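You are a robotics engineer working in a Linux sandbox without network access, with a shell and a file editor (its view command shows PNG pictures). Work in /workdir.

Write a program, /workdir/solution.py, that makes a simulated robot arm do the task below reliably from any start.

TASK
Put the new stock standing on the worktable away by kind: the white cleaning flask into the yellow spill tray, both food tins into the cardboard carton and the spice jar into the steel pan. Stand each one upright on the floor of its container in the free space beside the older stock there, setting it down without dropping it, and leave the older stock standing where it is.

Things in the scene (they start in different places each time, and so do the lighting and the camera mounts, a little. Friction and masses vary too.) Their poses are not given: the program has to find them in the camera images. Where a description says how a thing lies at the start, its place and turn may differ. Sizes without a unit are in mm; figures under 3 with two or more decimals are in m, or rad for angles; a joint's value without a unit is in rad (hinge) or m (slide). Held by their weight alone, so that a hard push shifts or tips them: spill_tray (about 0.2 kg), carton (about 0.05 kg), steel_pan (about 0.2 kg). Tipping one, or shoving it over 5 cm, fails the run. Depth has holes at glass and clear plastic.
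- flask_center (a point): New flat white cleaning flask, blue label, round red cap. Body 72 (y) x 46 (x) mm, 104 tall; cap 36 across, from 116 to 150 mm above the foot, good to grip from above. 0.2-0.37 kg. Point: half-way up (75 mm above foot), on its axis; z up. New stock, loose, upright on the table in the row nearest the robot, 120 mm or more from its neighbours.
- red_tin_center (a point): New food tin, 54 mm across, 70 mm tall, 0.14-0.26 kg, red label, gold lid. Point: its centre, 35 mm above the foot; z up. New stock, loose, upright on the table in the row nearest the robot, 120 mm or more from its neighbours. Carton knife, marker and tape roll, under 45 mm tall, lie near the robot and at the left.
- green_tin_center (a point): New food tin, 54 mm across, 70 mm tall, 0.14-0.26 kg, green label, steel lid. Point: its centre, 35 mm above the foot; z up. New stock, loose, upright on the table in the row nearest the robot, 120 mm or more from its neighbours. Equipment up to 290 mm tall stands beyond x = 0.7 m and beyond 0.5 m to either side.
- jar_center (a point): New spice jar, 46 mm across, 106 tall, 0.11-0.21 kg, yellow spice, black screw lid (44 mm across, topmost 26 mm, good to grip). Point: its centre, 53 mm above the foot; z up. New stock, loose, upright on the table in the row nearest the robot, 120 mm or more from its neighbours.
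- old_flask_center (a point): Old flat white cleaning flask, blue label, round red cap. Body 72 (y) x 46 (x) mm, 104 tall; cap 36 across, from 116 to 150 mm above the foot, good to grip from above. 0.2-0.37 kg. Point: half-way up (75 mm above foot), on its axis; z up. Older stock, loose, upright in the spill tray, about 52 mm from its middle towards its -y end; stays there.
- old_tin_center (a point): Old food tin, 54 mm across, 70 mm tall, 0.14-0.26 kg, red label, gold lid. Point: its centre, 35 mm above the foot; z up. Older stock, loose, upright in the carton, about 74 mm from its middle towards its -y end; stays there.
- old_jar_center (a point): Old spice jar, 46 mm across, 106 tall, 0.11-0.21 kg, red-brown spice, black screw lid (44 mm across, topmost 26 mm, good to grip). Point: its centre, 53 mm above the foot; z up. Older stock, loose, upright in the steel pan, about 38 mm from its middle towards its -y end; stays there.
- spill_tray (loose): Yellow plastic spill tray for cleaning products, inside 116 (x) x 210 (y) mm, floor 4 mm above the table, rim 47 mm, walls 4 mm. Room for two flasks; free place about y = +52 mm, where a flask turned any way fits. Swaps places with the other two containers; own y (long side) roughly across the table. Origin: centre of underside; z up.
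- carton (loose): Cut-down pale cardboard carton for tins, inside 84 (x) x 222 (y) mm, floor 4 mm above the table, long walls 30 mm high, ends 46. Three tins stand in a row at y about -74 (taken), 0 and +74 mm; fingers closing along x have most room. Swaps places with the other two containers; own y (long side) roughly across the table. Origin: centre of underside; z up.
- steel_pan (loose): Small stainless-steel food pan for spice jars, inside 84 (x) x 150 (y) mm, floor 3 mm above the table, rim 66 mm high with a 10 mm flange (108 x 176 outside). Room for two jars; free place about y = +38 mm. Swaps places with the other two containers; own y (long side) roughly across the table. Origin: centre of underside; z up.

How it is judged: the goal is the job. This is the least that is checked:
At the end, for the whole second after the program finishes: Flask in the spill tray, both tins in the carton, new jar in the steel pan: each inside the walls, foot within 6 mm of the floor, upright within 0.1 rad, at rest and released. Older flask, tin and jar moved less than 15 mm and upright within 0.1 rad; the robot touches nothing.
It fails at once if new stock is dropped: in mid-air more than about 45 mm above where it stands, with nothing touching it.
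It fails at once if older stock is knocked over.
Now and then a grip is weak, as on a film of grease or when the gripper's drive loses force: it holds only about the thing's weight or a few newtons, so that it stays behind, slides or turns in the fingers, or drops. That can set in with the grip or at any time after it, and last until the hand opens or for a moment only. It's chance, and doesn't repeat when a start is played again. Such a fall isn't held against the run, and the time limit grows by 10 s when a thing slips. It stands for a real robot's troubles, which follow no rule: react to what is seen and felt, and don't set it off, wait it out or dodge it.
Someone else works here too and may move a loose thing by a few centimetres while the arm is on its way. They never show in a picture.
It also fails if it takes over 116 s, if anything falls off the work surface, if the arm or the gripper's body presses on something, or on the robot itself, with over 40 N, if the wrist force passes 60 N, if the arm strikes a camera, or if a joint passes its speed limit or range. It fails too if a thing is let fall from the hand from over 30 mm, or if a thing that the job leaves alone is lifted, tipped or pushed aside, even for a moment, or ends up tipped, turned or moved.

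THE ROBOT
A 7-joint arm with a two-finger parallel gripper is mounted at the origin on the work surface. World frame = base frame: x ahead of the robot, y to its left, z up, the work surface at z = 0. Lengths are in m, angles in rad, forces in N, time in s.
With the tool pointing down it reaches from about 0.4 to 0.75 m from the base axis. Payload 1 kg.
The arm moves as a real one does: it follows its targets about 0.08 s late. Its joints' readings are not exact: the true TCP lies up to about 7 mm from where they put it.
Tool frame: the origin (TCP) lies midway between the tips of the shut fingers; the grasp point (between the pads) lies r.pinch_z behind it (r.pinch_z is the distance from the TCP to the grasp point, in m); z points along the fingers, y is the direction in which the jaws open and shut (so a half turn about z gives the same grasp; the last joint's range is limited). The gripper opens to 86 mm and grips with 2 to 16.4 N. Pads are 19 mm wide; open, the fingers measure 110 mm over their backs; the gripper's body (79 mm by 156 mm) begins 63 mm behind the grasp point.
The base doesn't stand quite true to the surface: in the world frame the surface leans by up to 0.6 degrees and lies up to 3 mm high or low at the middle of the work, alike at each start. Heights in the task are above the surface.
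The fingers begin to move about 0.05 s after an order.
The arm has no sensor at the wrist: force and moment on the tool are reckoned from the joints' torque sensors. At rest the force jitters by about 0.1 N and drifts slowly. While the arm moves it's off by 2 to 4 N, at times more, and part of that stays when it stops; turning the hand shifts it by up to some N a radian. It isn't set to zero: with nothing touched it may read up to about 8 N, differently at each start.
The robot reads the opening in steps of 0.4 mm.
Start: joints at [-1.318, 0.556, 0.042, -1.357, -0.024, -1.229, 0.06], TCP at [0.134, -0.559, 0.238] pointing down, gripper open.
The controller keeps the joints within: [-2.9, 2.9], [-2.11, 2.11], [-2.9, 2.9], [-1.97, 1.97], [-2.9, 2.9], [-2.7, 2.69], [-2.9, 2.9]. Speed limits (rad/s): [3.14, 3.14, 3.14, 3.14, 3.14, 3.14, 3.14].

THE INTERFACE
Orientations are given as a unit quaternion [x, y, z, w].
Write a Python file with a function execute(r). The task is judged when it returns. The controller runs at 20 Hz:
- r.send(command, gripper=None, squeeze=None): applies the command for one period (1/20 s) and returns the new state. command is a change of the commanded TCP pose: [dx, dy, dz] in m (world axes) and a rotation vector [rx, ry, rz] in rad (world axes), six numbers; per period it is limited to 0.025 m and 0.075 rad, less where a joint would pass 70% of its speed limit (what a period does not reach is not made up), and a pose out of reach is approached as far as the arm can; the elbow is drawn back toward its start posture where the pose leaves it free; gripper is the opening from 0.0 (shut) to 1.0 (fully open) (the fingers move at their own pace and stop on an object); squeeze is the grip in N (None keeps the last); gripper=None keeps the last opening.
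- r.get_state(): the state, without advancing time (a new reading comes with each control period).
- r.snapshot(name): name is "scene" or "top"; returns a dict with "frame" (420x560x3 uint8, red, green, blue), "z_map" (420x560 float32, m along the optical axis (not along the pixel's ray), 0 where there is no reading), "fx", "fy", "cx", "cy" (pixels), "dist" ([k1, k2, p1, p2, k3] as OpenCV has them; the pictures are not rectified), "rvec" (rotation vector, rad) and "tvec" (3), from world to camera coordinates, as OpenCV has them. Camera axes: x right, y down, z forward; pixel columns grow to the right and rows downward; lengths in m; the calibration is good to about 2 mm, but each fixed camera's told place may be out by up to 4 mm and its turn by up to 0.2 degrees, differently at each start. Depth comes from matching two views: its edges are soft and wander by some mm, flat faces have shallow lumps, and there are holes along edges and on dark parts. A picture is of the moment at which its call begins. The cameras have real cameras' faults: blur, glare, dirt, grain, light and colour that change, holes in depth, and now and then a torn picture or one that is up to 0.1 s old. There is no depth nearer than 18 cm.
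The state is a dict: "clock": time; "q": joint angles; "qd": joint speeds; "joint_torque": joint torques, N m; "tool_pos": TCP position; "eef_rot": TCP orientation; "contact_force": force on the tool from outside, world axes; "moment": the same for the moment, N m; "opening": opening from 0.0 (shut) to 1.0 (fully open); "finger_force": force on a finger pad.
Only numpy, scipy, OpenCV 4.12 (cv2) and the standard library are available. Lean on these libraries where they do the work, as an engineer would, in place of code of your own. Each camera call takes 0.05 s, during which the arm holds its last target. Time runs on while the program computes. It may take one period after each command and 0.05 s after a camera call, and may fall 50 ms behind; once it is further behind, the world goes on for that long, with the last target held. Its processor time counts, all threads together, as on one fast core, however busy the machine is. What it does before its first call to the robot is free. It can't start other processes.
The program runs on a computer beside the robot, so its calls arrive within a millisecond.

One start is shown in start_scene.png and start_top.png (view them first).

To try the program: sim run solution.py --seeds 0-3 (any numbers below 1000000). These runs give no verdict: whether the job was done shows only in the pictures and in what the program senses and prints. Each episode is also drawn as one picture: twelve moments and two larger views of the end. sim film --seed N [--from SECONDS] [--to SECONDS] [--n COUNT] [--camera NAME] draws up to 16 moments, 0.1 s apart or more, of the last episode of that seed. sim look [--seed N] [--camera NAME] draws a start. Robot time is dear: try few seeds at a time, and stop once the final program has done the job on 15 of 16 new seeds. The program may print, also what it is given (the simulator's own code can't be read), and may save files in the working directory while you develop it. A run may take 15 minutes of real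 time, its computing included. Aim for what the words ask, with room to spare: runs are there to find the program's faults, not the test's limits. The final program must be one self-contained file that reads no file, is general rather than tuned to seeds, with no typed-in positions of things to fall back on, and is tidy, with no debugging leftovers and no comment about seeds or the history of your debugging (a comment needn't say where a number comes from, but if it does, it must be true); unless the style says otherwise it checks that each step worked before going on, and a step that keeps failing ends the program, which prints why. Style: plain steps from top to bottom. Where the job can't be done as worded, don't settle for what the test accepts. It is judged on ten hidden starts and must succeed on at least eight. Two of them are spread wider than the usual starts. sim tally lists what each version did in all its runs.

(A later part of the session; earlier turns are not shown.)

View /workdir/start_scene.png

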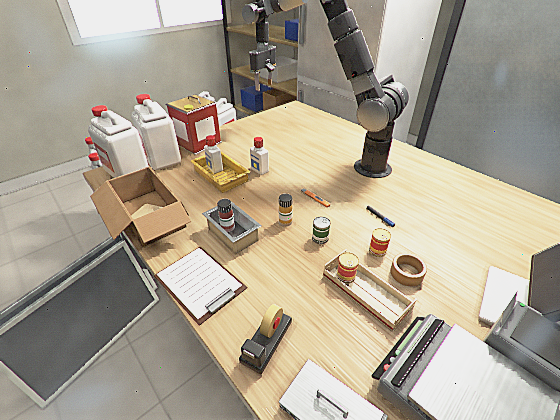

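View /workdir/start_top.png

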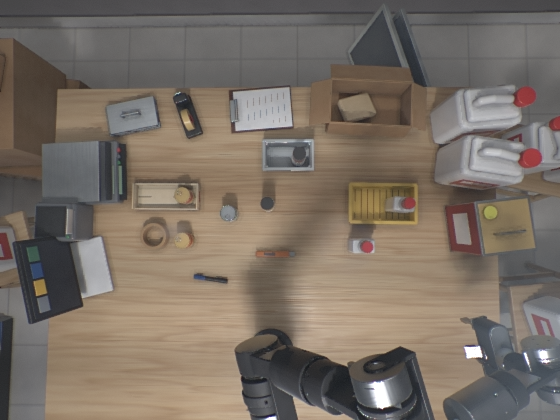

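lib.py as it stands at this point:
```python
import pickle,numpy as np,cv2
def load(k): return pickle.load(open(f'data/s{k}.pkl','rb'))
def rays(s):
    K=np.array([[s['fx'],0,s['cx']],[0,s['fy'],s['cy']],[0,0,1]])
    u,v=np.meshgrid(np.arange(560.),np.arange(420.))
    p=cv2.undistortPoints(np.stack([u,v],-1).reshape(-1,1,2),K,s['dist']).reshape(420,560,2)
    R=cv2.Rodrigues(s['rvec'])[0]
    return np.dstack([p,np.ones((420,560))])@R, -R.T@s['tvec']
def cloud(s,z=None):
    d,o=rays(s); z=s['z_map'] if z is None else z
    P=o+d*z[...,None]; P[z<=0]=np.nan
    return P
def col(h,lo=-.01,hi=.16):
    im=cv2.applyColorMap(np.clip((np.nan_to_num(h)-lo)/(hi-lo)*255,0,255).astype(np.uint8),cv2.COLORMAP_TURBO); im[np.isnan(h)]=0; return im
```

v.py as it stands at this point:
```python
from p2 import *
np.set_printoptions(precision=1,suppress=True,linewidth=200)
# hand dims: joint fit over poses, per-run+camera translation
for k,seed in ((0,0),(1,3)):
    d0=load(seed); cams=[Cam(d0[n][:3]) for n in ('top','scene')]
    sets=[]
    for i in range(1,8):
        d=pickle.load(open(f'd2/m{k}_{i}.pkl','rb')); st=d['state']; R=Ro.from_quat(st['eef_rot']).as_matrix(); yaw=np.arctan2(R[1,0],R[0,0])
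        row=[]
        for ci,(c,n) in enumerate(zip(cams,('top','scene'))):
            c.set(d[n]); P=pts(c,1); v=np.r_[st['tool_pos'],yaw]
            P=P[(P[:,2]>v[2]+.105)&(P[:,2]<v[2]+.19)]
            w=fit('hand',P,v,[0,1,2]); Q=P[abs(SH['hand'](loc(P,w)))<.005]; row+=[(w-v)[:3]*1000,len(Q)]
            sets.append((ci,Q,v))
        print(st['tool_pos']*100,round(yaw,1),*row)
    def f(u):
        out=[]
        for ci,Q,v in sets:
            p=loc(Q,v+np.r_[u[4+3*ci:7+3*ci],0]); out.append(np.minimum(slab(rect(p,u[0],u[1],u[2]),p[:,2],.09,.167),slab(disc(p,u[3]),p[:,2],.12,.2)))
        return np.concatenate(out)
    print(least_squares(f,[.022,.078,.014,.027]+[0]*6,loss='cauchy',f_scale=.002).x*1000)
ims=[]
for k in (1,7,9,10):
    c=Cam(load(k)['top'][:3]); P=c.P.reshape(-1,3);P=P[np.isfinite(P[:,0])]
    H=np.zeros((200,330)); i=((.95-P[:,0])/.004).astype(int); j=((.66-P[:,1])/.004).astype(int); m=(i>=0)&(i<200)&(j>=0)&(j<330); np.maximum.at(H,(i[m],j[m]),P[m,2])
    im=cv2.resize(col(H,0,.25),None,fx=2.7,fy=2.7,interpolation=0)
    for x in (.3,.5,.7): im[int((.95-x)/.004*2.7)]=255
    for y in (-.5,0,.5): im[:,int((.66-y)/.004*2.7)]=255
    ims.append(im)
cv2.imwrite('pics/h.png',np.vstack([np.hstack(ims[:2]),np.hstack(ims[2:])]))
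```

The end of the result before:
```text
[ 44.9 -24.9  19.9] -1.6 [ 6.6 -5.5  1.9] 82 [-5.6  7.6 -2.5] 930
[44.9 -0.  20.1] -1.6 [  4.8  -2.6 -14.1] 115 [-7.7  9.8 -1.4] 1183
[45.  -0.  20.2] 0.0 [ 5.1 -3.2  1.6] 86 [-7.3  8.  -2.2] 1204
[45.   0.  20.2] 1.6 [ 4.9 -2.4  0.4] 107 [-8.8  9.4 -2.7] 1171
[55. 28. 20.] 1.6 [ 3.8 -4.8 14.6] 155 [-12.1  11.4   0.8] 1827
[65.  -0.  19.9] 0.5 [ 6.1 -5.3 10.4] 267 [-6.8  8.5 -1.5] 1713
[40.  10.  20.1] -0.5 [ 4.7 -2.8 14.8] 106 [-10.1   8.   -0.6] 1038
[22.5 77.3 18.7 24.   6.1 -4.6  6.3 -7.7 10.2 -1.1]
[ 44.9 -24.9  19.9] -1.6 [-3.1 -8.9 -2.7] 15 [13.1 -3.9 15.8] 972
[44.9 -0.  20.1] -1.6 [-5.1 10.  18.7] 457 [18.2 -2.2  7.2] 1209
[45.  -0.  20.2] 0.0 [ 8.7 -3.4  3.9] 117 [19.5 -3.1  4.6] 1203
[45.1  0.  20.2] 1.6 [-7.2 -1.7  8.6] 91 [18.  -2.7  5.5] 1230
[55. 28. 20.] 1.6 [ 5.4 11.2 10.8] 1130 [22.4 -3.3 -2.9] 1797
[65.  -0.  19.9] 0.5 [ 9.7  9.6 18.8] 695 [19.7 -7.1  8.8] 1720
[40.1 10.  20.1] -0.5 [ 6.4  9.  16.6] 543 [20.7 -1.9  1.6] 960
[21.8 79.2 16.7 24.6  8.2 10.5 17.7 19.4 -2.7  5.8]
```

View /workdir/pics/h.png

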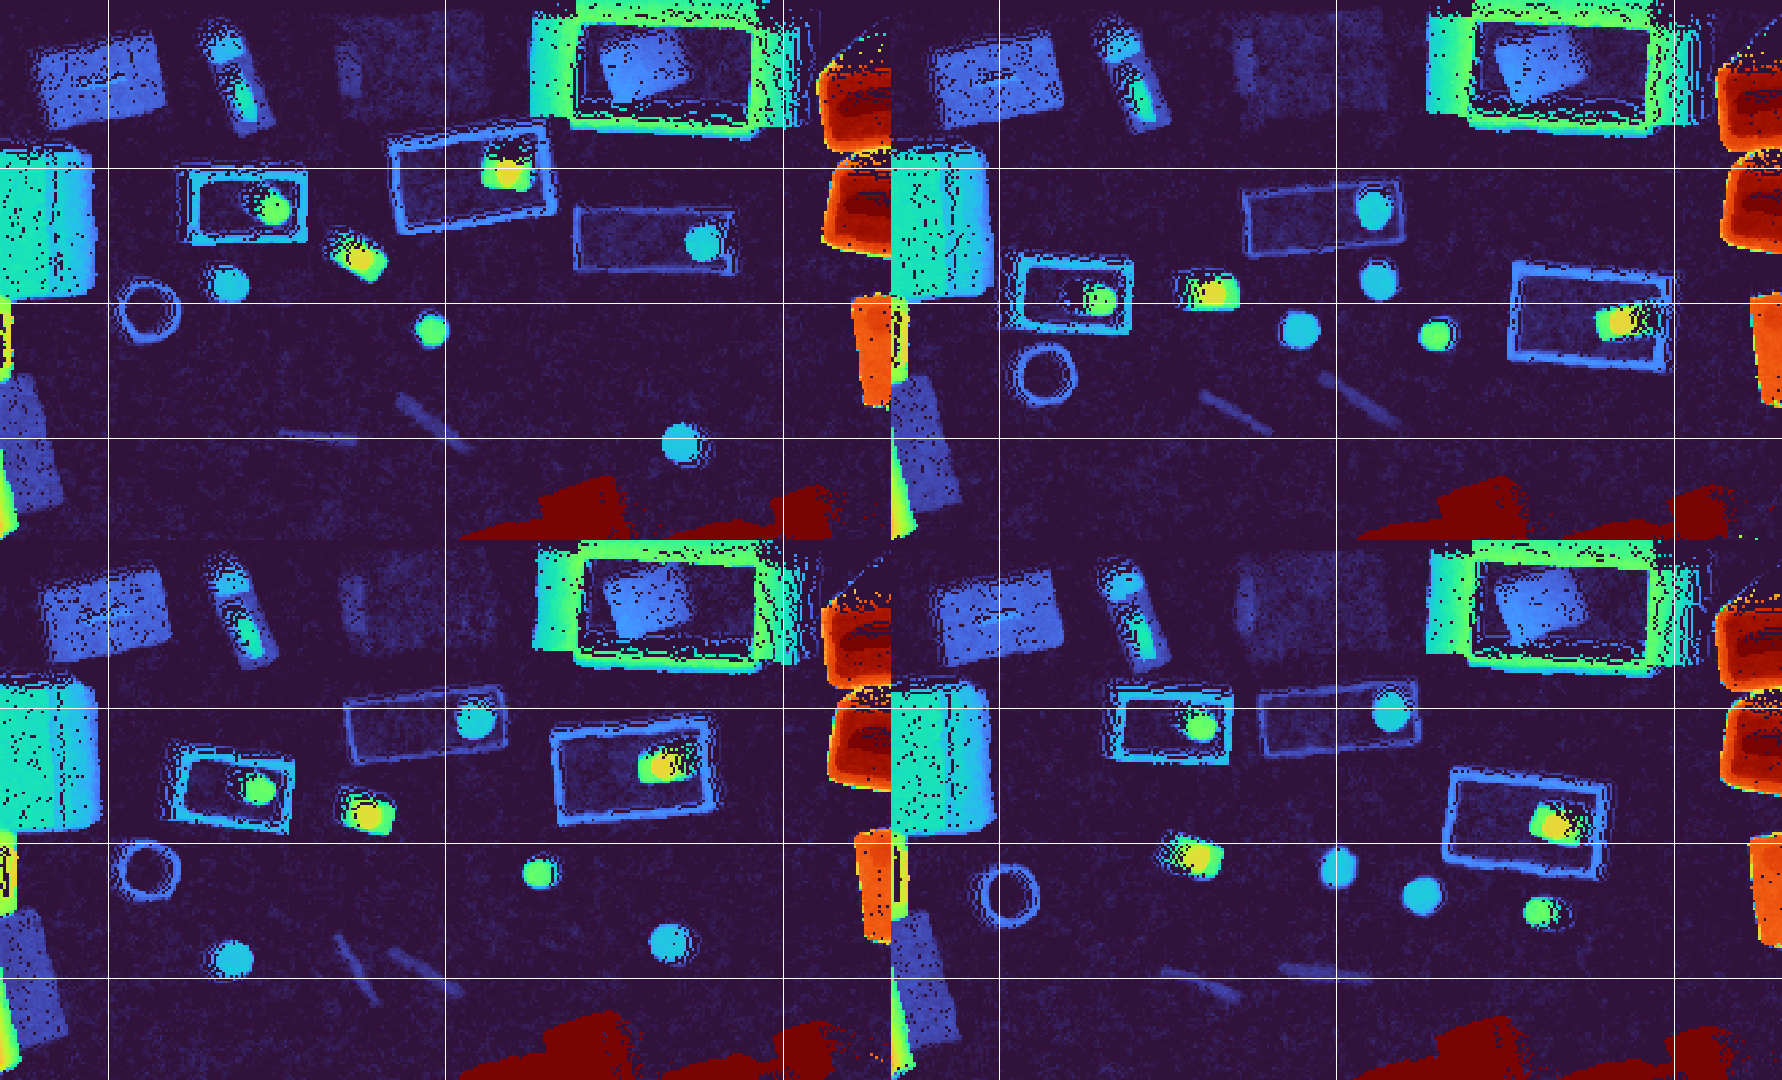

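```bash
cd /workdir; sed -i "s/d0=load(seed); cams/d0=pickle.load(open(f'd2\/m{k}_0.pkl','rb')); print([j for j in range(12) if np.allclose(load(j)['top'][0]['tvec'],d0['top'][0]['tvec'])]); cams/; /^ims=/,\$d" v.py; cat >> v.py <<'E'
log=pickle.load(open('d2/log0.pkl','rb'))
for c,s in log[:8]+log[95:135:2]+log[215:275:4]: print(round(s['clock'],2),(s['tool_pos']-c)*1000,s['contact_force'],round(s['opening'],3))
E
python3 v.py
```

```text
[5]
[ 44.9 -24.9  19.9] -1.6 [ 4.1 -2.7 -0.5] 199 [ 5.2 -3.  -1.3] 947
[44.9 -0.  20.1] -1.6 [ 7.1 -0.3 -1.2] 472 [ 6.2 -0.9 -3. ] 1173
[45.  -0.  20.2] 0.0 [ 7.5 -1.1 -1.2] 296 [ 6.7 -2.2 -4. ] 1188
[45.   0.  20.2] 1.6 [ 9.3 -1.5 -2.2] 486 [ 5.2 -1.2 -4.3] 1160
[55. 28. 20.] 1.6 [ 9.5 -1.8 -3.5] 1044 [ 5.1 -0.5 -3.9] 1803
[65.  -0.  19.9] 0.5 [ 6.9 -4.9 -2.1] 667 [ 6.9 -4.  -3. ] 1690
[40.  10.  20.1] -0.5 [ 5.8 -1.4 -2. ] 521 [ 5.5 -2.  -3.7] 1012
[22.6 78.4 19.2 24.7  5.8 -1.8 -2.1  6.1 -1.2 -3.5]
[0]
[ 44.9 -24.9  19.9] -1.6 [ 6.9 -2.1 -0.6] 219 [-3.  -3.8 -1.8] 935
[44.9 -0.  20.1] -1.6 [11.3  2.6 -1.4] 513 [ 0.2 -2.  -2. ] 1188
[45.  -0.  20.2] 0.0 [ 9.2 -0.3 -1.7] 371 [ 0.7 -3.3 -3.9] 1143
[45.1  0.  20.2] 1.6 [10.5  2.7 -2.2] 514 [-0.8 -2.3 -3.6] 1171
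[55. 28. 20.] 1.6 [13.3  2.1 -3.6] 1136 [ 1.  -1.7 -3.9] 1792
[65.  -0.  19.9] 0.5 [11.5 -2.3 -2.7] 733 [ 1.5 -5.5 -3.3] 1635
[40.1 10.  20.1] -0.5 [ 9.7  3.4 -2.1] 560 [ 0.6 -2.1 -2.7] 969
[22.1 78.3 17.9 24.1  9.3  1.6 -2.3  0.9 -1.9 -3.3]
0.05 [ 134.6 -554.7  229.5] [-0.1  0.5  1.9] 1.002
0.1 [ 134.5 -555.3  230.5] [-0.2  0.   2.8] 1.002
0.15 [ 134.7 -554.8  229.7] [-0.2  0.2  2. ] 1.002
0.2 [ 134.8 -554.4  229. ] [-0.1  0.1  1.5] 1.002
0.25 [-0.3 -0.6  0.8] [-0.8  0.8  2.2] 1.002
0.3 [-1.1 -1.3  1. ] [-0.   0.8  2.8] 1.002
0.35 [-2.8 -1.9 -0.4] [0.8 0.2 1.9] 1.002
0.4 [-5.5 -3.7 -1.4] [ 0.1 -0.3  1.2] 1.002
5.4 [  1.4 -20.1  -0.8] [ 0.7 -1.3  1.2] 1.002
5.5 [  1.4 -20.3  -0.5] [ 0.7 -1.2 -0.1] 1.002
5.6 [  1.  -19.8  -0.2] [ 1.2 -1.2  0.2] 1.002
5.7 [  0.5 -18.3   0.1] [1.3 0.2 1.5] 1.002
5.8 [  0.3 -15.    0.1] [ 1.3 -1.1  0.9] 1.002
5.9 [  0.4 -10.1   0.1] [0.5 0.2 0.3] 1.002
6.0 [ 0.4 -5.8  0.1] [0.6 0.7 0.9] 1.002
6.1 [ 0.3 -2.2  0. ] [1.1 0.6 1.1] 1.002
6.2 [ 0.3 -0.  -0. ] [1.1 0.1 1.8] 1.002
6.3 [0.3 0.9 0. ] [ 1.3 -0.7  2.3] 1.002
6.4 [0.1 1.4 0. ] [1.1 0.2 1.8] 1.002
6.5 [-0.3 -0.1  0.3] [1.  0.2 2. ] 1.002
6.6 [-0.8 -0.3  0.4] [0.9 0.6 2.6] 1.002
6.7 [-1.3 -0.2  0.4] [0.9 0.5 2.9] 1.002
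6.8 [-1.4 -0.2  0.7] [0.4 0.3 2.3] 1.002
7.2 [0.2 0.  0.3] [ 0.3 -0.5  2.1] 1.002
7.3 [ 0.2 -0.1  0.2] [-0.  -0.6  1.7] 1.002
7.4 [ 0.3 -0.   0.1] [-0.1 -0.5  1.5] 1.002
7.5 [ 0.3 -0.1  0.1] [ 0.4 -1.   0.9] 1.002
7.6 [ 0.4 -0.1  0.1] [ 0.7 -1.2  1.5] 1.002
12.0 [ 1.9  0.6 -1.5] [-1.7 -1.6  0.7] 0.501
12.2 [ 1.8  0.8 -1.5] [-1.6 -1.6  0.6] 0.501
12.4 [ 0.1 -0.4 -1.3] [-1.6 -2.7  1.6] 0.501
12.6 [-1.7 -0.3 -1. ] [-1.6 -1.5  0.6] 0.501
12.8 [-0.1 -0.1  1.2] [-2.7 -2.1  0.8] 0.501
13.0 [0.5 0.  1.9] [-2.5 -1.8  0.1] 0.501
13.5 [-0.8 -4.2  0.2] [-1.9 -2.   0.6] 0.73
13.7 [ -4.3 -13.    0.2] [-1.3 -2.8  1.3] 0.993
13.9 [ -7.6 -23.4   0.1] [-3.3 -2.6  0.1] 1.002
14.1 [ -8.5 -25.2  -0.3] [-1.5 -2.2  1.2] 1.002
14.3 [ -7.3 -20.5  -1.2] [-1.6 -1.7  0.8] 1.002
14.5 [ -4.8 -11.3  -2.5] [-2.4 -1.   0.8] 1.002
14.7 [-1.8 -2.6 -3.1] [-2.4 -0.5  0.5] 1.002
14.9 [-0.5  1.2 -0.9] [-2.6 -2.5  0.5] 1.002
15.1 [0.3 0.  0.1] [-2.6 -3.4  0.3] 1.002
```

```bash
cd /workdir; cat > solution.py <<'E'
"""Put the new stock away: flask into the tray, tins into the carton, jar into the pan.

Everything is found in the depth of the two fixed cameras and kept in the table frame (the
world frame, levelled so that the surface is z = 0).  The gripper's body is located in the
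same depth as the stock, which cancels the errors of the cameras and of the joint readings.
"""
from dataclasses import dataclass
from typing import Callable

import cv2
import numpy as np
from scipy.ndimage import uniform_filter1d
from scipy.optimize import least_squares, linear_sum_assignment
from scipy.spatial.transform import Rotation

PERIOD = 0.05
FULL_OPENING = 0.086
SQUEEZE = 16.4
TURN_SPEED = 1.25
WRIST_TURN = 2.4        # largest yaw of the hand, measured from the bearing of the arm
TOUCH_FORCE = 7.0
HOVER = 0.025           # fingertips above an item during the last look at it
HEADROOM = 0.030        # under whatever is being moved
TRIES = 4

CELL, GRID_ORIGIN, GRID_SHAPE = 0.003, np.array([0.15, -0.66]), (230, 440)
MIDDLE = np.array([0.5, 0.0, 0.0])


class Failure(Exception):
    """The job cannot go on."""


class Retry(Exception):
    """A step did not work; the hand is empty and the item can be tried again."""


# ---------------------------------------------------------------- shapes, as signed distances

def meet(a, b):
    return np.hypot(np.maximum(a, 0), np.maximum(b, 0)) + np.minimum(np.maximum(a, b), 0)


def disc(p, radius):
    return np.hypot(p[..., 0], p[..., 1]) - radius


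def rect(p, half_x, half_y, corner=0.0):
    return meet(abs(p[..., 0]) - half_x + corner, abs(p[..., 1]) - half_y + corner) - corner


def prism(p, outline, low, high):
    return meet(outline, abs(p[..., 2] - (low + high) / 2) - (high - low) / 2)


def walls(p, half_x, half_y, thickness, low, high):
    return prism(p, abs(rect(p, half_x, half_y) - thickness / 2) - thickness / 2, low, high)


def tin_shape(p):
    return prism(p, disc(p, 0.0265), 0, 0.070)


def jar_shape(p):
    return prism(p, disc(p, 0.0225), 0, 0.106)


def flask_shape(p):
    return np.minimum(prism(p, rect(p, 0.023, 0.036, 0.008), 0, 0.104),
                      prism(p, disc(p, 0.018), 0.05, 0.150))


# The depth shows thin walls a little thicker than they are.
def tray_shape(p):
    return np.minimum(walls(p, 0.058, 0.105, 0.004, 0, 0.047) - 0.002,
                      walls(p, 0.058, 0.105, 0.011, 0.043, 0.047))


def pan_shape(p):
    return np.minimum(walls(p, 0.042, 0.075, 0.002, 0, 0.064) - 0.002,
                      walls(p, 0.042, 0.075, 0.012, 0.064, 0.066))


def carton_shape(p):
    ends = meet(abs(p[..., 0]) - 0.045, abs(abs(p[..., 1]) - 0.1125) - 0.0015)
    return np.minimum(walls(p, 0.042, 0.111, 0.003, 0, 0.030), prism(p, ends, 0, 0.046))


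def hand_shape(p):
    """The gripper's body and its collar, z up from the TCP."""
    return np.minimum(prism(p, rect(p, 0.0224, 0.0783, 0.0185), 0.090, 0.167),
                      prism(p, disc(p, 0.0245), 0.120, 0.200))


@dataclass(frozen=True)
class ContainerKind:
    name: str
    shape: Callable
    inside: tuple       # half sizes
    floor: float
    rim: float
    ridge: tuple        # the rim as the depth shows it: height, half x, half y, half width


@dataclass(frozen=True)
class ItemKind:
    name: str
    shape: Callable
    half: tuple         # half sizes of the foot
    height: float
    top_radius: float   # the round top is what is looked for and gripped
    grip_height: float
    new: int            # how many are to be put away
    home: ContainerKind


TRAY = ContainerKind("tray", tray_shape, (0.058, 0.105), 0.004, 0.047, (0.045, 0.063, 0.110, 0.004))
PAN = ContainerKind("pan", pan_shape, (0.042, 0.075), 0.003, 0.066, (0.064, 0.048, 0.082, 0.005))
CARTON = ContainerKind("carton", carton_shape, (0.042, 0.111), 0.004, 0.046, (0.021, 0.0435, 0.1125, 0.003))
FLASK = ItemKind("flask", flask_shape, (0.023, 0.036), 0.150, 0.018, 0.131, 1, TRAY)
JAR = ItemKind("jar", jar_shape, (0.023, 0.023), 0.106, 0.022, 0.092, 1, PAN)
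TIN = ItemKind("tin", tin_shape, (0.027, 0.027), 0.070, 0.027, 0.047, 2, CARTON)
ITEM_KINDS = (FLASK, JAR, TIN)      # tallest first


# ---------------------------------------------------------------- poses are [x, y, z, yaw]

def turn(yaw):
    c, s = np.cos(yaw), np.sin(yaw)
    return np.array([[c, -s, 0], [s, c, 0], [0, 0, 1]])


def to_local(points, pose):
    return (points - pose[:3]) @ turn(pose[3])


def to_table(points, pose):
    return points @ turn(pose[3]).T + pose[:3]


def apart(a, b):
    return np.hypot(a[..., 0] - b[..., 0], a[..., 1] - b[..., 1])


def wrap(angle, period):
    return (angle + period / 2) % period - period / 2


def to_cell(points):
    cells = np.rint((points[..., :2] - GRID_ORIGIN) / CELL).astype(int)
    return np.clip(cells[..., 0], 0, GRID_SHAPE[0] - 1), np.clip(cells[..., 1], 0, GRID_SHAPE[1] - 1)


def lattice(shape, origin):
    """Points of a horizontal grid."""
    i, j = np.indices(shape)
    return np.dstack([origin[0] + i * CELL, origin[1] + j * CELL, np.zeros(shape)])


GRID = lattice(GRID_SHAPE, GRID_ORIGIN)


@dataclass(eq=False)
class Thing:
    kind: object
    pose: np.ndarray
    seen: bool = True   # in the latest look

    def distance(self, points):
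        return self.kind.shape(to_local(points, self.pose))

    def holds(self, item):
        return rect(to_local(item.pose[:3], self.pose), *self.kind.inside) < 0


# ---------------------------------------------------------------- seeing

class Camera:
    """A fixed depth camera, placed in the table frame."""

    def __init__(self, r, name):
        self.r, self.name = r, name
        shot = r.snapshot(name)
        self.matrix = np.array([[shot["fx"], 0, shot["cx"]], [0, shot["fy"], shot["cy"]], [0, 0, 1]])
        self.dist = np.asarray(shot["dist"])
        rows, columns = shot["z_map"].shape
        pixels = np.dstack(np.meshgrid(np.arange(columns), np.arange(rows))).astype(np.float32)
        flat = cv2.undistortPoints(pixels.reshape(-1, 1, 2), self.matrix, self.dist)
        self.rays = cv2.convertPointsToHomogeneous(flat).reshape(rows, columns, 3)
        self.axes = cv2.Rodrigues(np.asarray(shot["rvec"]))[0].T
        self.origin = -self.axes @ shot["tvec"]
        self.capture()
        self.level()

    def capture(self):
        """Per pixel, the median of three frames, or the mean of those without a hole."""
        frames = np.array([self.r.snapshot(self.name)["z_map"] for _ in range(3)])
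        count, total = (frames > 0).sum(0, dtype=np.float32), frames.sum(0)
        depth = np.where(count == 3, total - frames.max(0) - frames.min(0), total / np.maximum(count, 1))
        self.depth = np.where(count > 0, depth, np.nan).astype(np.float32)
        self.project()

    def project(self):
        local = self.rays * self.depth[..., None]
        self.cloud = cv2.transform(local, np.c_[self.axes, self.origin])
        x, y, z = cv2.split(self.cloud)
        self.heights = z
        self.points = self.cloud[(z > 0.012) & (z < 0.5) & (x > 0.15) & (x < 0.84) & (abs(y) < 0.66)].astype(float)

    def shift(self, rotation_vector, translation):
        rotation = Rotation.from_rotvec(rotation_vector).as_matrix()
        self.axes = rotation @ self.axes
        self.origin = rotation @ (self.origin - MIDDLE) + MIDDLE + translation
        self.project()

    def level(self):
        p = self.cloud[::3, ::3].reshape(-1, 3) - MIDDLE
        p = p[(abs(p) < [0.25, 0.45, 0.02]).all(1)]
        terms = np.c_[p[:, :2], np.ones(len(p))]
        slope_x, slope_y, height = least_squares(lambda c: terms @ c - p[:, 2], np.zeros(3), lambda c: terms,
                                                 loss="cauchy", f_scale=0.003).x
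        self.shift([-slope_y, slope_x, 0], [0, 0, -height])

    def through(self, height):
        """For each grid cell at this height, the height at which the line of sight through it ends."""
        x, y, z = np.r_[GRID_ORIGIN, height] - self.origin
        homography = self.axes.T @ np.array([[0, CELL, x], [CELL, 0, y], [0, 0, z]])
        maps = cv2.initUndistortRectifyMap(self.matrix, self.dist, np.linalg.inv(homography), np.eye(3),
                                           GRID_SHAPE[::-1], cv2.CV_32FC1)
        return cv2.remap(self.heights, *maps, cv2.INTER_NEAREST, borderValue=np.nan)


def match(evidence, wanted, unwanted):
    return cv2.filter2D(evidence, -1, (wanted / wanted.sum() - unwanted / unwanted.sum()).astype(np.float32))


def find_tops(cameras, kind, taken):
    """Places of round tops of this kind's size and height, best first, away from the taken places."""
    height = kind.height + 0.002
    gaps = np.array([camera.through(height) - height for camera in cameras])
    on, empty = (abs(gaps) < 0.009).sum(0), (gaps < -0.012).sum(0)
    evidence = ((on - empty) / np.maximum(on + empty, 1)).astype(np.float32)
    edge = disc(lattice((31, 31), [-15 * CELL] * 2), kind.top_radius)
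    top, ring = np.float32(edge < 0), np.float32((edge > 0.005) & (edge < 0.014))
    score = cv2.filter2D(evidence, -1, top / top.sum()) - cv2.filter2D(np.maximum(evidence, 0), -1, ring / ring.sum())
    places = list(taken)
    for place in places:
        score[apart(GRID, place) < 0.042] = 0
    while score.max() > 0.25:
        places.append(GRID[np.unravel_index(score.argmax(), GRID_SHAPE)])
        score[apart(GRID, places[-1]) < 0.042] = 0
    return places[len(taken):]


def find_rim(cameras, kind, near=None):
    """The pose at which this container's rim matches best, anywhere or close to a given pose."""
    height, half_x, half_y, half_width = kind.ridge
    ends = np.array([camera.through(height) for camera in cameras])
    known = ends < height + 0.017
    evidence = (np.where(known, np.clip(ends / height, 0, 1), 0).sum(0) / np.maximum(known.sum(0), 1)).astype(np.float32)
    window, yaws = np.s_[:, :], np.arange(-0.6, 0.61, 0.05)
    if near is not None:
        i, j = to_cell(near)
        window, yaws = np.s_[max(i - 55, 0):i + 56, max(j - 68, 0):j + 69], near[3] + np.arange(-0.25, 0.26, 0.05)
    evidence, places = evidence[window], GRID[window]
    patch = lattice((91, 101), [-45 * CELL, -50 * CELL])
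    best_score, best_pose = -np.inf, None
    for yaw in yaws:
        x, y, _ = cv2.split(abs(patch @ turn(yaw)))
        off_rim = abs(np.maximum(x - half_x, y - half_y)) - half_width
        score = match(evidence, off_rim < 0, (off_rim > 0.005) & (off_rim < 0.016))
        if near is not None:
            score[apart(places, near) > 0.06] = 0
        if score.max() > best_score:
            best_score, best_pose = score.max(), np.r_[places[np.unravel_index(score.argmax(), score.shape)], yaw]
    return best_pose, best_score


def fit(shape, points, pose, free):
    """Adjust the free components of a pose to the points; also count the points on the surface."""
    pose = np.array(pose, float)

    def distances(values, sample):
        pose[free] = values
        return shape(to_local(sample, pose))

    for gate in (0.013, 0.006):
        close = points[abs(distances(pose[free], points)) < gate]
        if len(close) < 20:
            return pose, 0
        pose[free] = least_squares(distances, pose[free], args=(close[::1 + len(close) // 1000],), loss="cauchy",
                                   f_scale=0.002, ftol=1e-3, x_scale=np.array([1, 1, 1, 10])[free]).x
    return pose, int((abs(distances(pose[free], points)) < 0.004).sum())


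def fit_item(kind, points, place):
    points = points[apart(points, place) < 0.06]
    poses = [np.r_[place[:3], yaw] for yaw in (np.linspace(0, np.pi, 16, endpoint=False) if kind is FLASK else [0])]
    pose = min(poses, key=lambda p: np.minimum(abs(kind.shape(to_local(points, p))), 0.006).sum())
    return fit(kind.shape, points, pose, [0, 1, 2, 3] if kind is FLASK else [0, 1, 2])


def fit_container(kind, points, pose, items):
    points = points[(apart(points, pose) < 0.16) & (points[:, 2] < kind.rim + 0.008)]
    for item in items:
        if apart(item.pose, pose) < 0.2:
            points = points[item.distance(points) > 0.007]
    return fit(kind.shape, points, pose, [0, 1, 3])


class Scene:
    """What is known of the things on the table."""

    def __init__(self, r):
        self.cameras = [Camera(r, "top"), Camera(r, "scene")]
        self.items, self.containers = [], {}
        self.survey()
        self.align_cameras()
        self.refresh()
        self.map_clutter(r.get_state()["tool_pos"])

    def points(self):
        return np.vstack([camera.points for camera in self.cameras])

    def survey(self):
        for kind in ITEM_KINDS:
            pose, score = find_rim(self.cameras, kind.home)
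            if score < 0.35:
                raise Failure(f"the {kind.home.name} cannot be found")
            container = self.containers[kind.home] = Thing(kind.home, pose)
            tops = find_tops(self.cameras, kind, [item.pose for item in self.items])
            found = [Thing(kind, fit_item(kind, self.points(), top)[0]) for top in tops]
            old = [item for item in found if container.holds(item)][:1]
            new = [item for item in found if not container.holds(item) and item.pose[0] < 0.7][:kind.new]
            if len(old) < 1 or len(new) < kind.new:
                raise Failure(f"only {len(old)} old and {len(new)} new of kind {kind.name} can be found")
            self.items += old + new

    def align_cameras(self):
        """Slide and turn the second camera until both see things in the same places."""
        pairs = []
        for thing in self.items + list(self.containers.values()):
            fits = [fit_item(thing.kind, camera.points, thing.pose) if thing in self.items else
                    fit_container(thing.kind, camera.points, thing.pose, self.items) for camera in self.cameras]
            if min(count for _, count in fits) > 80:
                pairs.append([pose[:3] - MIDDLE for pose, _ in fits])
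        if len(pairs) < 3:
            raise Failure("the two cameras have too little in common to be aligned")
        first, second = np.swapaxes(pairs, 0, 1)
        x, y, yaw = least_squares(lambda u: (second @ turn(u[2]).T - first)[:, :2].ravel() + np.tile(u[:2], len(pairs)),
                                  np.zeros(3), loss="soft_l1", f_scale=0.002).x
        self.cameras[1].shift([0, 0, yaw], [x, y, 0])

    def map_clutter(self, hand):
        """Heights of everything that is not stock, a container or the robot."""
        points = self.cameras[0].points
        points = points[(points[:, 2] < 0.31) & (apart(points, hand) > 0.14)]
        for thing in self.items + list(self.containers.values()):
            points = points[thing.distance(points) > 0.02]
        self.clutter = np.zeros(GRID_SHAPE, np.float32)
        np.maximum.at(self.clutter, to_cell(points), points[:, 2])
        self.clutter = cv2.medianBlur(cv2.dilate(self.clutter, np.ones((2, 2))), 3)

    def look(self, held=None):
        for camera in self.cameras:
            camera.capture()
        self.refresh(held)

    def refresh(self, held=None):
        """Find each thing again near where it was.  What is hidden keeps its pose."""
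        points = self.points()
        standing = [item for item in self.items if item is not held]
        for container in self.containers.values():
            guesses = [container.pose, find_rim(self.cameras, container.kind, container.pose)[0]]
            pose, count = max((fit_container(container.kind, points, guess, self.items) for guess in guesses),
                              key=lambda result: result[1])
            container.seen = count > 120
            if container.seen:
                for item in filter(container.holds, standing):
                    item.pose[:3] = to_table(to_local(item.pose[:3], container.pose), pose)
                container.pose = pose
        taken = [] if held is None else [held.pose]
        for kind in ITEM_KINDS:
            items = [item for item in standing if item.kind is kind]
            tops = find_tops(self.cameras, kind, taken)
            gaps = np.array([[apart(item.pose, top) for top in tops] for item in items]).reshape(len(items), -1)
            for item in items:
                item.seen = False
            for i, j in zip(*linear_sum_assignment(np.minimum(gaps, 0.07))):
                pose, count = fit_item(kind, points, tops[j])
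                if gaps[i, j] < 0.07 and count > 40:
                    items[i].pose, items[i].seen = pose, True
            taken += [item.pose for item in items]

    def obstacles(self, without):
        """Height map of all but one item."""
        heights = self.clutter.copy()
        for thing in self.items + list(self.containers.values()):
            if thing is not without:
                i, j = to_cell(thing.pose)
                window = np.s_[max(i - 45, 0):i + 46, max(j - 45, 0):j + 46]
                # Seen from far above, the distance to a shape gives the height of the shape below.
                for level in ([0.028, 0.044, 0.064] if thing not in self.items else [0.068, 0.102, 0.148]):
                    solid = thing.distance(GRID[window] + [0, 0, level + thing.pose[2]]) < 0.002
                    heights[window][solid] = np.maximum(heights[window][solid], level + thing.pose[2] + 0.004)
        return heights


# ---------------------------------------------------------------- moving

def hand_rotation(yaw):
    return Rotation.from_euler("xz", [np.pi, yaw])


class Arm:
    """Moves the TCP, pointing down, through poses in the table frame."""

    def __init__(self, r):
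        self.r = r
        self.error = np.zeros(4)    # the pose that the cameras see, less the one the joints tell
        self.state = r.get_state()
        self.yaw = 0.0
        self.resync()

    def resync(self):
        self.target, self.rotation = self.state["tool_pos"].copy(), Rotation.from_quat(self.state["eef_rot"])
        x_axis = self.rotation.apply([1, 0, 0])
        self.yaw += wrap(np.arctan2(x_axis[1], x_axis[0]) - self.yaw, 2 * np.pi)

    @property
    def pose(self):
        return np.r_[self.state["tool_pos"], self.yaw] + self.error

    @property
    def gap(self):
        return self.state["opening"] * FULL_OPENING

    def step(self, pose):
        position, rotation = (pose - self.error)[:3], hand_rotation(pose[3])
        self.state = self.r.send(np.r_[position - self.target, (rotation * self.rotation.inv()).as_rotvec()])
        self.target, self.rotation, self.yaw = position, rotation, pose[3]

    def wait(self, seconds, **grip):
        for _ in range(round(seconds / PERIOD)):
            self.state = self.r.send(np.zeros(6), **grip)

    def follow(self, path, speed, stop=None):
        """Run smoothly along the poses; return False if stop() ends the move."""
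        path = np.vstack([np.r_[self.target, self.yaw] + self.error, path])
        legs = np.diff(path, axis=0)
        times = np.r_[0, np.cumsum(np.maximum(np.linalg.norm(legs[:, :3], axis=1) / speed,
                                              abs(legs[:, 3]) / TURN_SPEED) + 1e-6)]
        ramp = 7 if times[-1] * speed > 0.1 else 3
        ticks = np.arange(-ramp - 1, np.ceil(times[-1] / PERIOD) + ramp + 1) * PERIOD
        poses = np.column_stack([np.interp(ticks, times, column) for column in path.T])
        for width in (ramp, 3):
            poses = uniform_filter1d(poses, width, axis=0, mode="nearest")
        moving = np.flatnonzero(abs(np.diff(poses, axis=0)).max(1) > 1e-9)
        for pose in poses[moving + 1]:
            self.step(pose)
            if stop and stop():
                return False
        return True

    def settle(self):
        """Let the arm arrive, and write off any large part of the commands that it did not carry out."""
        self.wait(0.2)
        if np.linalg.norm(self.state["tool_pos"] - self.target) > 0.004:
            self.wait(0.2)
            self.resync()

    def rise(self, height, speed=0.25, stop=None):
        pose = np.r_[self.target, self.yaw] + self.error
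        pose[2] = max(pose[2], height)
        return self.follow([pose], speed, stop)

    def lower(self, pose, speed, stop=lambda: False):
        """Go down to the pose; return False, and stay there, if something is touched first."""
        at_rest = self.state["contact_force"][2]
        arrived = self.follow([pose], speed, lambda: self.state["contact_force"][2] - at_rest > TOUCH_FORCE or stop())
        if not arrived:
            self.step(self.pose)
        return arrived

    def set_fingers(self, gap):
        """Order a gap and wait until the fingers have come to rest."""
        self.wait(0.15, gripper=min(gap / FULL_OPENING, 1.0), squeeze=SQUEEZE)
        for _ in range(25):
            before = self.gap
            self.wait(0.1)
            if abs(self.gap - before) < 0.0005:
                return

    def calibrate(self, scene):
        """Compare the gripper's body in the latest look with where the joints put it."""
        self.state = self.r.get_state()
        points, told = scene.points(), self.pose
        points = points[(apart(points, told) < 0.11) & (abs(points[:, 2] - told[2] - 0.148) < 0.042)]
        seen, count = fit(hand_shape, points, told, [0, 1, 2])
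        if count > 200 and np.linalg.norm(self.error + seen - told) < 0.025:
            self.error = self.error + seen - told


# ---------------------------------------------------------------- planning

def spread(heights, radius):
    """The greatest height within a radius of each cell."""
    size = 2 * round(radius / (2 * CELL)) + 1
    coarse = cv2.dilate(heights, np.ones((3, 3)))[::2, ::2]
    coarse = cv2.dilate(coarse, cv2.getStructuringElement(cv2.MORPH_ELLIPSE, (size, size)))
    return cv2.resize(coarse, GRID_SHAPE[::-1], interpolation=cv2.INTER_NEAREST)


def route(obstacles, start, goal, load=None):
    """A level path around the base from start to goal, bent to stay as low as it can.

    load is the (radius, depth below the TCP) of what the hand carries.
    """
    safe = np.maximum(spread(obstacles, 0.065), spread(obstacles, 0.095) - 0.074)
    if load:
        safe = np.maximum(safe, spread(obstacles, load[0] + 0.02) + load[1])
    u = np.linspace(0, 1, 30)
    radius = np.interp(u, [0, 1], [np.hypot(*start[:2]), np.hypot(*goal[:2])])
    bearing = np.interp(u, [0, 1], [np.arctan2(start[1], start[0]), np.arctan2(goal[1], goal[0])])
    bends = (0.0, -0.1, 0.1, -0.2, 0.2, -0.35)
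    best_cost, best_path = np.inf, None
    for early in bends:
        for late in bends:
            bent = np.clip(radius + 3 * u * (1 - u) * (early * (1 - u) + late * u),
                           min(0.39, radius.min()), max(0.7, radius.max()))
            places = np.c_[bent * np.cos(bearing), bent * np.sin(bearing)]
            height = max(safe[to_cell(places)].max() + HEADROOM, goal[2])
            cost = (4 if load else 2) * height + apart(places[1:], places[:-1]).sum()
            if cost < best_cost:
                best_cost, best_path = cost, np.c_[places, np.full(len(u), height), start[3] + u * (goal[3] - start[3])]
    return best_path


def room_for_hand(obstacles, pose, gap):
    """Horizontal distance from the fingers, body and camera bracket to whatever reaches up to them."""
    near = (apart(GRID, pose) < 0.13) & (obstacles > pose[2] - 0.01)
    p, rise = to_local(GRID[near], pose), obstacles[near] - pose[2]
    fingers = rect(p, 0.012, gap / 2 + 0.014)
    body = np.minimum(rect(p, 0.025, 0.08), rect(p + [0.035, 0, 0], 0.025, 0.015))[rise > 0.064]
    return np.r_[fingers, body, 0.025].min()


def reachable(pose):
    return abs(pose[3] - np.arctan2(pose[1], pose[0])) < WRIST_TURN


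def free_place(scene, item):
    """Where the item's foot should go: in the widest gap along its container, evenly spaced."""
    kind = item.kind
    container = scene.containers[kind.home]
    same_kind = [other for other in scene.items if other.kind is kind and other is not item]
    inside = list(filter(container.holds, same_kind))
    half = max(kind.half)
    centres = np.sort([to_local(other.pose[:3], container.pose)[1] for other in inside])
    lows, highs = np.r_[-kind.home.inside[1], centres + half], np.r_[centres - half, kind.home.inside[1]]
    widest = np.argmax(highs - lows)
    width = highs[widest] - lows[widest]
    to_come = max(1, min(len(same_kind) - len(inside) + 1, int(width / (2 * half + 0.006))))
    spare = (width - 2 * half * to_come) / (to_come + 1)
    if spare < 0.002:
        raise Failure(f"there is no room for the {kind.name} in the {kind.home.name}")
    return to_table(np.array([0, highs[widest] - spare - half, kind.home.floor]), container.pose)


def placing_pose(scene, obstacles, item, place, hand):
    """The hand's pose that stands the item at the place, given the hand's pose that holds it now.

    The flask is squared with its tray; otherwise the fingers close across the container.
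    """
    square = scene.containers[item.kind.home].pose[3]
    grip = to_local(item.pose[:3], hand)
    if item.kind is FLASK:
        yaws = hand[3] + wrap(square - item.pose[3], np.pi / 2) + np.array([0, -np.pi / 2, np.pi / 2])
    else:
        yaws = square + np.add.outer([-np.pi / 2, np.pi / 2], [0, -0.25, 0.25]).ravel()
    poses = filter(reachable, [np.r_[place - turn(yaw) @ grip, yaw] for yaw in yaws])
    return max(poses, key=lambda pose: min(room_for_hand(obstacles, pose, release_gap(item)), 0.008)
               - 0.001 * abs(pose[3] - hand[3])
               - (item.kind is not FLASK) * 0.004 * abs(wrap(pose[3] - square - np.pi / 2, np.pi)))


def picking_pose(scene, obstacles, item, hand, pinch):
    """The pose that grips the item with room for the open fingers and little turning."""
    square = scene.containers[item.kind.home].pose[3]

    def merit(pose):
        turning = abs(pose[3] - hand[3]) + 1.1 * (item.kind is not FLASK) * abs(wrap(pose[3] - square - np.pi / 2, np.pi))
        return room_for_hand(obstacles, pose, FULL_OPENING) - 0.003 * turning

    position = item.pose[:3] * [1, 1, 0] + [0, 0, item.kind.grip_height - pinch]
    return max(filter(reachable, [np.r_[position, yaw] for yaw in hand[3] + np.arange(-12, 13) * np.pi / 12]), key=merit)


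def release_gap(item):
    return 2 * item.kind.top_radius + 0.022


# ---------------------------------------------------------------- the steps

class Job:
    def __init__(self, r):
        self.r = r
        self.scene = Scene(r)
        self.arm = Arm(r)

    def say(self, text):
        print(f"{self.r.get_state()['clock']:5.1f} s  {text}")

    def look(self, held=None):
        self.arm.settle()
        self.scene.look(held)
        self.arm.calibrate(self.scene)

    def travel(self, goal):
        """Take the empty hand to a pose, over everything on the way."""
        path = route(self.scene.obstacles(None), self.arm.pose, goal)
        start = self.arm.pose
        if start[2] < path[0, 2]:
            self.arm.rise(path[0, 2])
        else:
            path[:, 2] = np.interp(np.arange(len(path)), [0, len(path)], [start[2], path[0, 2]])
        self.arm.follow(path, 0.38)
        self.arm.follow([goal], 0.25)

    def stand_back(self):
        """Look with the hand out of both cameras' way."""
        x, y, _, yaw = self.arm.pose
        bearing = np.arctan2(y, x)
        bearing += 0.4 if bearing < -0.55 else -0.4
        self.travel(np.array([0.41 * np.cos(bearing), 0.41 * np.sin(bearing), 0.24,
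                              np.clip(yaw, bearing - WRIST_TURN, bearing + WRIST_TURN)]))
        self.look()

    def pick(self, item):
        arm, scene, kind = self.arm, self.scene, item.kind
        arm.wait(PERIOD, gripper=1.0)
        for _ in range(TRIES):
            grip = picking_pose(scene, scene.obstacles(item), item, arm.pose, self.r.pinch_z)
            self.travel(np.r_[grip[:2], kind.height + HOVER, grip[3]])
            self.look()
            if not item.seen:
                self.stand_back()
                if not item.seen:
                    raise Failure(f"the {kind.name} cannot be found")
                self.travel(np.r_[item.pose[:2], kind.height + HOVER, grip[3]])
                arm.settle()
            if apart(item.pose, grip) < 0.01:
                break
            self.say(f"the {kind.name} has been moved")
        else:
            raise Retry("it does not stay in its place")
        grip[:2] = item.pose[:2]
        arm.follow([np.r_[grip[:2], kind.height + 0.012, grip[3]]], 0.1)
        arm.wait(0.15)
        if not arm.lower(grip, 0.08):
            raise Retry("the fingers met something on the way down")
        arm.wait(0.1)
        arm.set_fingers(0.0)
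        self.width = arm.gap
        if abs(self.width - 2 * kind.top_radius) > 0.005:
            arm.set_fingers(FULL_OPENING)
            raise Retry(f"the fingers closed to {self.width * 1000:.0f} mm")
        item.pose[2] = kind.home.floor if scene.containers[kind.home].holds(item) else 0.0
        self.grip = np.r_[to_local(item.pose[:3], arm.pose), item.pose[3] - arm.pose[3]]

    def lost(self):
        return self.arm.gap < self.width - 0.004

    def look_at_load(self, item):
        """Look again, and measure how the item hangs in the hand; return how far it has slid."""
        arm, scene = self.arm, self.scene
        item.pose = np.r_[to_table(self.grip[:3], arm.pose), self.grip[3] + arm.pose[3]]
        self.look(item)
        if self.lost():
            raise Retry("it slipped out of the fingers")
        item.pose = np.r_[to_table(self.grip[:3], arm.pose), self.grip[3] + arm.pose[3]]
        points = scene.points()
        points = points[apart(points, item.pose) < 0.06]
        in_hand = to_local(points, arm.pose)
        points = points[(in_hand[:, 2] < 0.07) & ((abs(in_hand[:, 0]) > 0.014) | (in_hand[:, 2] < -0.004)
                                                  | (abs(in_hand[:, 1]) < self.width / 2 - 0.004))]
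        pose, count = fit(item.kind.shape, points, item.pose, [0, 1, 3] if item.kind is FLASK else [0, 1])
        column = to_local(points, pose)
        below = column[:, 2].copy()
        column[:, 2] = 0.02
        side = below[abs(item.kind.shape(column)) < 0.004]
        slid = max(0.0, -np.percentile(side, 2)) if len(side) > 30 else 0.0
        self.say(f"load {count} {np.round((pose - item.pose) * 1000, 1)} slid {np.percentile(side, 2) * 1000:.1f} err {np.round(arm.error * 1000, 1)} gap {self.width*1000:.1f} {arm.gap*1000:.1f}")
        if count > 60:
            item.pose = pose
        return slid

    def carry(self, item):
        """Lift the item and bring it over its place."""
        arm, scene, kind = self.arm, self.scene, item.kind
        obstacles = scene.obstacles(item)
        goal = placing_pose(scene, obstacles, item, free_place(scene, item), arm.pose)
        path = route(obstacles, arm.pose, goal + [0, 0, kind.home.rim + 0.015, 0], (np.hypot(*kind.half), -self.grip[2]))
        arm.rise(arm.pose[2] + 0.02, 0.12)
        slid = self.look_at_load(item)
        if not (arm.rise(path[0, 2], 0.2, self.lost) and arm.follow(path, 0.25, self.lost)):
            raise Retry("it slipped out of the fingers")

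    def place(self, item):
        arm, scene, kind = self.arm, self.scene, item.kind
        for _ in range(TRIES):
            slid = self.look_at_load(item)
            goal = placing_pose(scene, scene.obstacles(item), item, free_place(scene, item), arm.pose)
            moved = apart(goal, arm.pose) > 0.012
            arm.follow([np.r_[goal[:2], arm.pose[2], goal[3]]], 0.1)
            if not moved:
                break
            self.say(f"the {kind.home.name} has been moved")
        else:
            raise Failure(f"the {kind.home.name} does not stay in its place")
        arm.wait(0.1)
        if arm.lower(goal + [0, 0, slid + 0.012, 0], 0.1, self.lost):
            arm.wait(0.15)
            arm.lower(goal - [0, 0, 0.004, 0], 0.02, self.lost)
        self.say(f"down {(arm.pose[2] - goal[2]) * 1000:.1f}")
        item.pose = np.r_[to_table(self.grip[:3], arm.pose), self.grip[3] + arm.pose[3]]
        arm.set_fingers(release_gap(item))
        arm.rise(kind.height + HOVER + 0.02, 0.2)
        self.look()
        container = scene.containers[kind.home]
        self.say(f"placed {item.seen} {np.round(to_local(item.pose[:3], container.pose) * 1000, 1)} wanted {np.round(to_local(free_place(scene, item), container.pose) * 1000, 1)}")

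    def put_away(self, item):
        for _ in range(TRIES):
            try:
                self.pick(item)
                self.carry(item)
                self.place(item)
                return
            except Retry as reason:
                self.say(f"{item.kind.name}: {reason}")
                self.arm.set_fingers(release_gap(item))
                self.arm.rise(item.kind.height + HOVER)
                self.stand_back()
        raise Failure(f"the {item.kind.name} could not be put away in {TRIES} tries")


def execute(r):
    try:
        job = Job(r)
        scene = job.scene
        for kind in ITEM_KINDS:
            new = [item for item in scene.items if item.kind is kind and not scene.containers[kind.home].holds(item)]
            for item in sorted(new, key=lambda item: apart(item.pose, job.arm.pose)):
                job.put_away(item)
        job.stand_back()
        job.say("all new stock is put away")
    except Failure as reason:
        print(f"Stopped: {reason}")
E
cat > off.py <<'E'
import time,sys,numpy as np
from lib import *
import solution as S
np.set_printoptions(precision=3,suppress=True,linewidth=200)
class R:
    pinch_z=.0115
    def __init__(s,k): s.d=load(k); s.i=0
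    def snapshot(s,n): s.i+=1; return s.d[n][s.i%5]
    def get_state(s): return s.d['state']
ims=[]
for k in range(12):
    r=R(k); t=time.process_time(); sc=S.Scene(r); t1=time.process_time(); sc.look(); t2=time.process_time(); ob=sc.obstacles(None); t3=time.process_time()
    p=S.route(ob,np.array([.134,-.559,.238,-1.3]),sc.items[1].pose+[0,0,.175,0]); t4=time.process_time(); S.picking_pose(sc,ob,sc.items[1],p[0],.0115); t5=time.process_time()
    print(k,np.diff([t,t1,t2,t3,t4,t5]),p[0,2],[x.seen for x in sc.items+list(sc.containers.values())].count(True))
    for it in sc.items:
        c=sc.containers[it.kind.home]
        if c.holds(it): print('    ',it.kind.name,S.to_local(it.pose[:3],c.pose)*1000,end='')
    print()
    ims.append(col(ob[::-1,::-1],0,.2))
cv2.imwrite('pics/h.png',np.vstack([np.hstack(ims[i*4:i*4+4]) for i in range(3)]))
E
OMP_NUM_THREADS=1 OPENBLAS_NUM_THREADS=1 python3 off.py
```

View /workdir/pics/h.png

```text
0 [1.492 0.467 0.022 0.008 0.033] 0.3130585253238678 10
     flask [ -3.108 -48.86    1.899]     jar [ -2.7   -34.767   2.456]     tin [ -0.775 -77.315   1.233]
1 [1.72  0.445 0.02  0.008 0.061] 0.3117583692073822 10
     flask [  5.12  -57.779   2.397]     jar [ -1.255 -37.451   2.595]     tin [ -1.898 -77.948   1.241]
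2 [1.993 0.36  0.012 0.005 0.027] 0.24329958856105804 10
     flask [  5.862 -46.258   3.022]     jar [  3.092 -38.987   1.086]     tin [  5.796 -78.219   0.852]
3 [1.787 0.457 0.024 0.008 0.053] 0.23529453575611115 10
     flask [  2.447 -53.635   2.729]     jar [ -0.795 -37.963   1.313]     tin [  0.777 -76.334   0.674]
4 [1.608 0.415 0.019 0.007 0.053] 0.23577173054218292 10
     flask [  6.683 -47.194   3.443]     jar [ -2.674 -34.025   2.148]     tin [ -0.92  -72.777   0.653]
5 [1.993 0.403 0.021 0.008 0.053] 0.23645810782909393 10
     flask [  1.804 -48.596   2.78 ]     jar [  7.78  -38.691   1.778]     tin [  3.762 -75.396   0.125]
6 [1.985 0.447 0.022 0.008 0.051] 0.312692791223526 10
     flask [ -2.2   -48.664   2.586]     jar [ -2.622 -38.063   2.012]     tin [  0.615 -75.49    1.396]
7 [2.029 0.514 0.023 0.008 0.047] 0.18163041770458221 10
     flask [  2.106 -52.93    2.679]     jar [ -3.79  -35.709   2.805]     tin [  2.302 -74.168   0.682]
8 [2.019 0.378 0.019 0.008 0.048] 0.31352895498275757 10
     flask [  7.955 -50.551   1.974]     jar [ -2.566 -41.525   2.875]     tin [  4.213 -75.956   1.311]
9 [1.915 0.412 0.022 0.013 0.044] 0.1814054399728775 10
     flask [  8.126 -48.298   2.986]     jar [  6.667 -31.935   1.519]     tin [ -2.412 -72.784   1.312]
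10 [1.978 0.438 0.02  0.008 0.042] 0.2424144446849823 10
     flask [  3.376 -49.872   2.872]     jar [  6.501 -38.525   1.919]     tin [  2.381 -79.164   0.609]
11 [1.954 0.443 0.022 0.008 0.05 ] 0.31193777918815613 10
     flask [ -2.143 -55.149   2.673]     jar [ -2.857 -41.763   1.723]     tin [ -0.172 -72.858   0.639]
```

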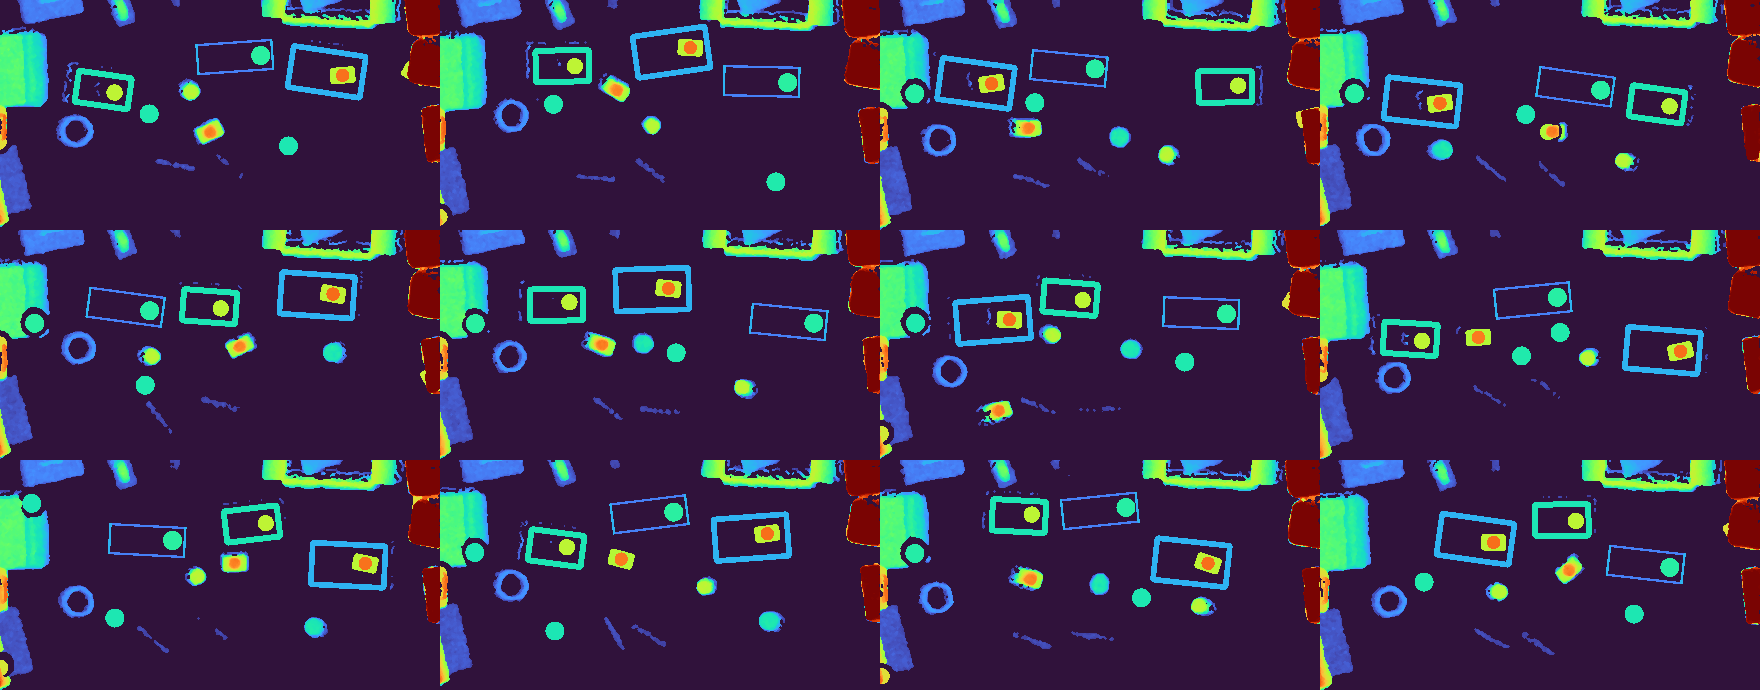

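```bash
cd /workdir; python3 - <<'E'
s=open('solution.py').read()
old=s[s.index("    score = cv2.filter2D(evidence, -1, top / top.sum())"):s.index("def find_rim")]
s=s.replace(old,'''    score = cv2.filter2D(evidence, -1, top / top.sum()) - 2 * cv2.filter2D(np.maximum(evidence, 0), -1, ring / ring.sum())
    score *= WORK_AREA

    def strike_out(place):
        cv2.circle(score, [int(index) for index in to_cell(place)[::-1]], round(0.042 / CELL), 0, cv2.FILLED)

    for place in taken:
        strike_out(place)
    places = []
    while score.max() > 0.25:
        places.append(GRID[np.unravel_index(score.argmax(), GRID_SHAPE)])
        strike_out(places[-1])
    return places


''')
s=s.replace("GRID = lattice(GRID_SHAPE, GRID_ORIGIN)\n","GRID = lattice(GRID_SHAPE, GRID_ORIGIN)\nWORK_AREA = (GRID[..., 0] > 0.18) & (GRID[..., 0] < 0.77) & (abs(GRID[..., 1]) < 0.53)\n")
s=s.replace(" and item.pose[0] < 0.7]","]")
open('solution.py','w').write(s)
E
cat > prof.py <<'E'
exec(open('off.py').read().split('ims=[]')[0])
cv2.setNumThreads(1)
for k in range(12):
    sc=S.Scene(R(k)); tk=[]; out=[]
    for kind in S.ITEM_KINDS:
        t=S.find_tops(sc.cameras,kind,tk); tk+=t; out.append(len(t))
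    print(out,end='')
import cProfile,pstats
pr=cProfile.Profile(); pr.runcall(sc.look); pstats.Stats(pr).sort_stats('cumtime').print_stats(22)
E
OMP_NUM_THREADS=1 OPENBLAS_NUM_THREADS=1 python3 prof.py
```

```text
[2, 2, 3][2, 2, 3][2, 2, 3][2, 2, 3][2, 2, 3][2, 2, 3][2, 2, 3][2, 2, 3][2, 2, 3][2, 2, 3][2, 2, 3][2, 2, 3]         44071 function calls (43934 primitive calls) in 0.339 seconds

   Ordered by: cumulative time
   List reduced from 241 to 22 due to restriction <22>

   ncalls  tottime  percall  cumtime  percall filename:lineno(function)
        1    0.000    0.000    0.338    0.338 /workdir/solution.py:370(look)
        1    0.000    0.000    0.320    0.320 /workdir/solution.py:375(refresh)
       13    0.002    0.000    0.117    0.009 /workdir/solution.py:285(fit)
       39    0.116    0.003    0.116    0.003 {filter2D}
        3    0.008    0.003    0.113    0.038 /workdir/solution.py:261(find_rim)
       33    0.002    0.000    0.077    0.002 /workdir/solution.py:234(match)
        7    0.002    0.000    0.074    0.011 /workdir/solution.py:302(fit_item)
   143/93    0.000    0.000    0.072    0.001 {built-in method builtins.max}
        9    0.000    0.000    0.072    0.008 /workdir/solution.py:381(<genexpr>)
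        6    0.003    0.001    0.072    0.012 /workdir/solution.py:309(fit_container)
        3    0.005    0.002    0.059    0.020 /workdir/solution.py:238(find_tops)
      403    0.002    0.000    0.045    0.000 /workdir/solution.py:289(distances)
```

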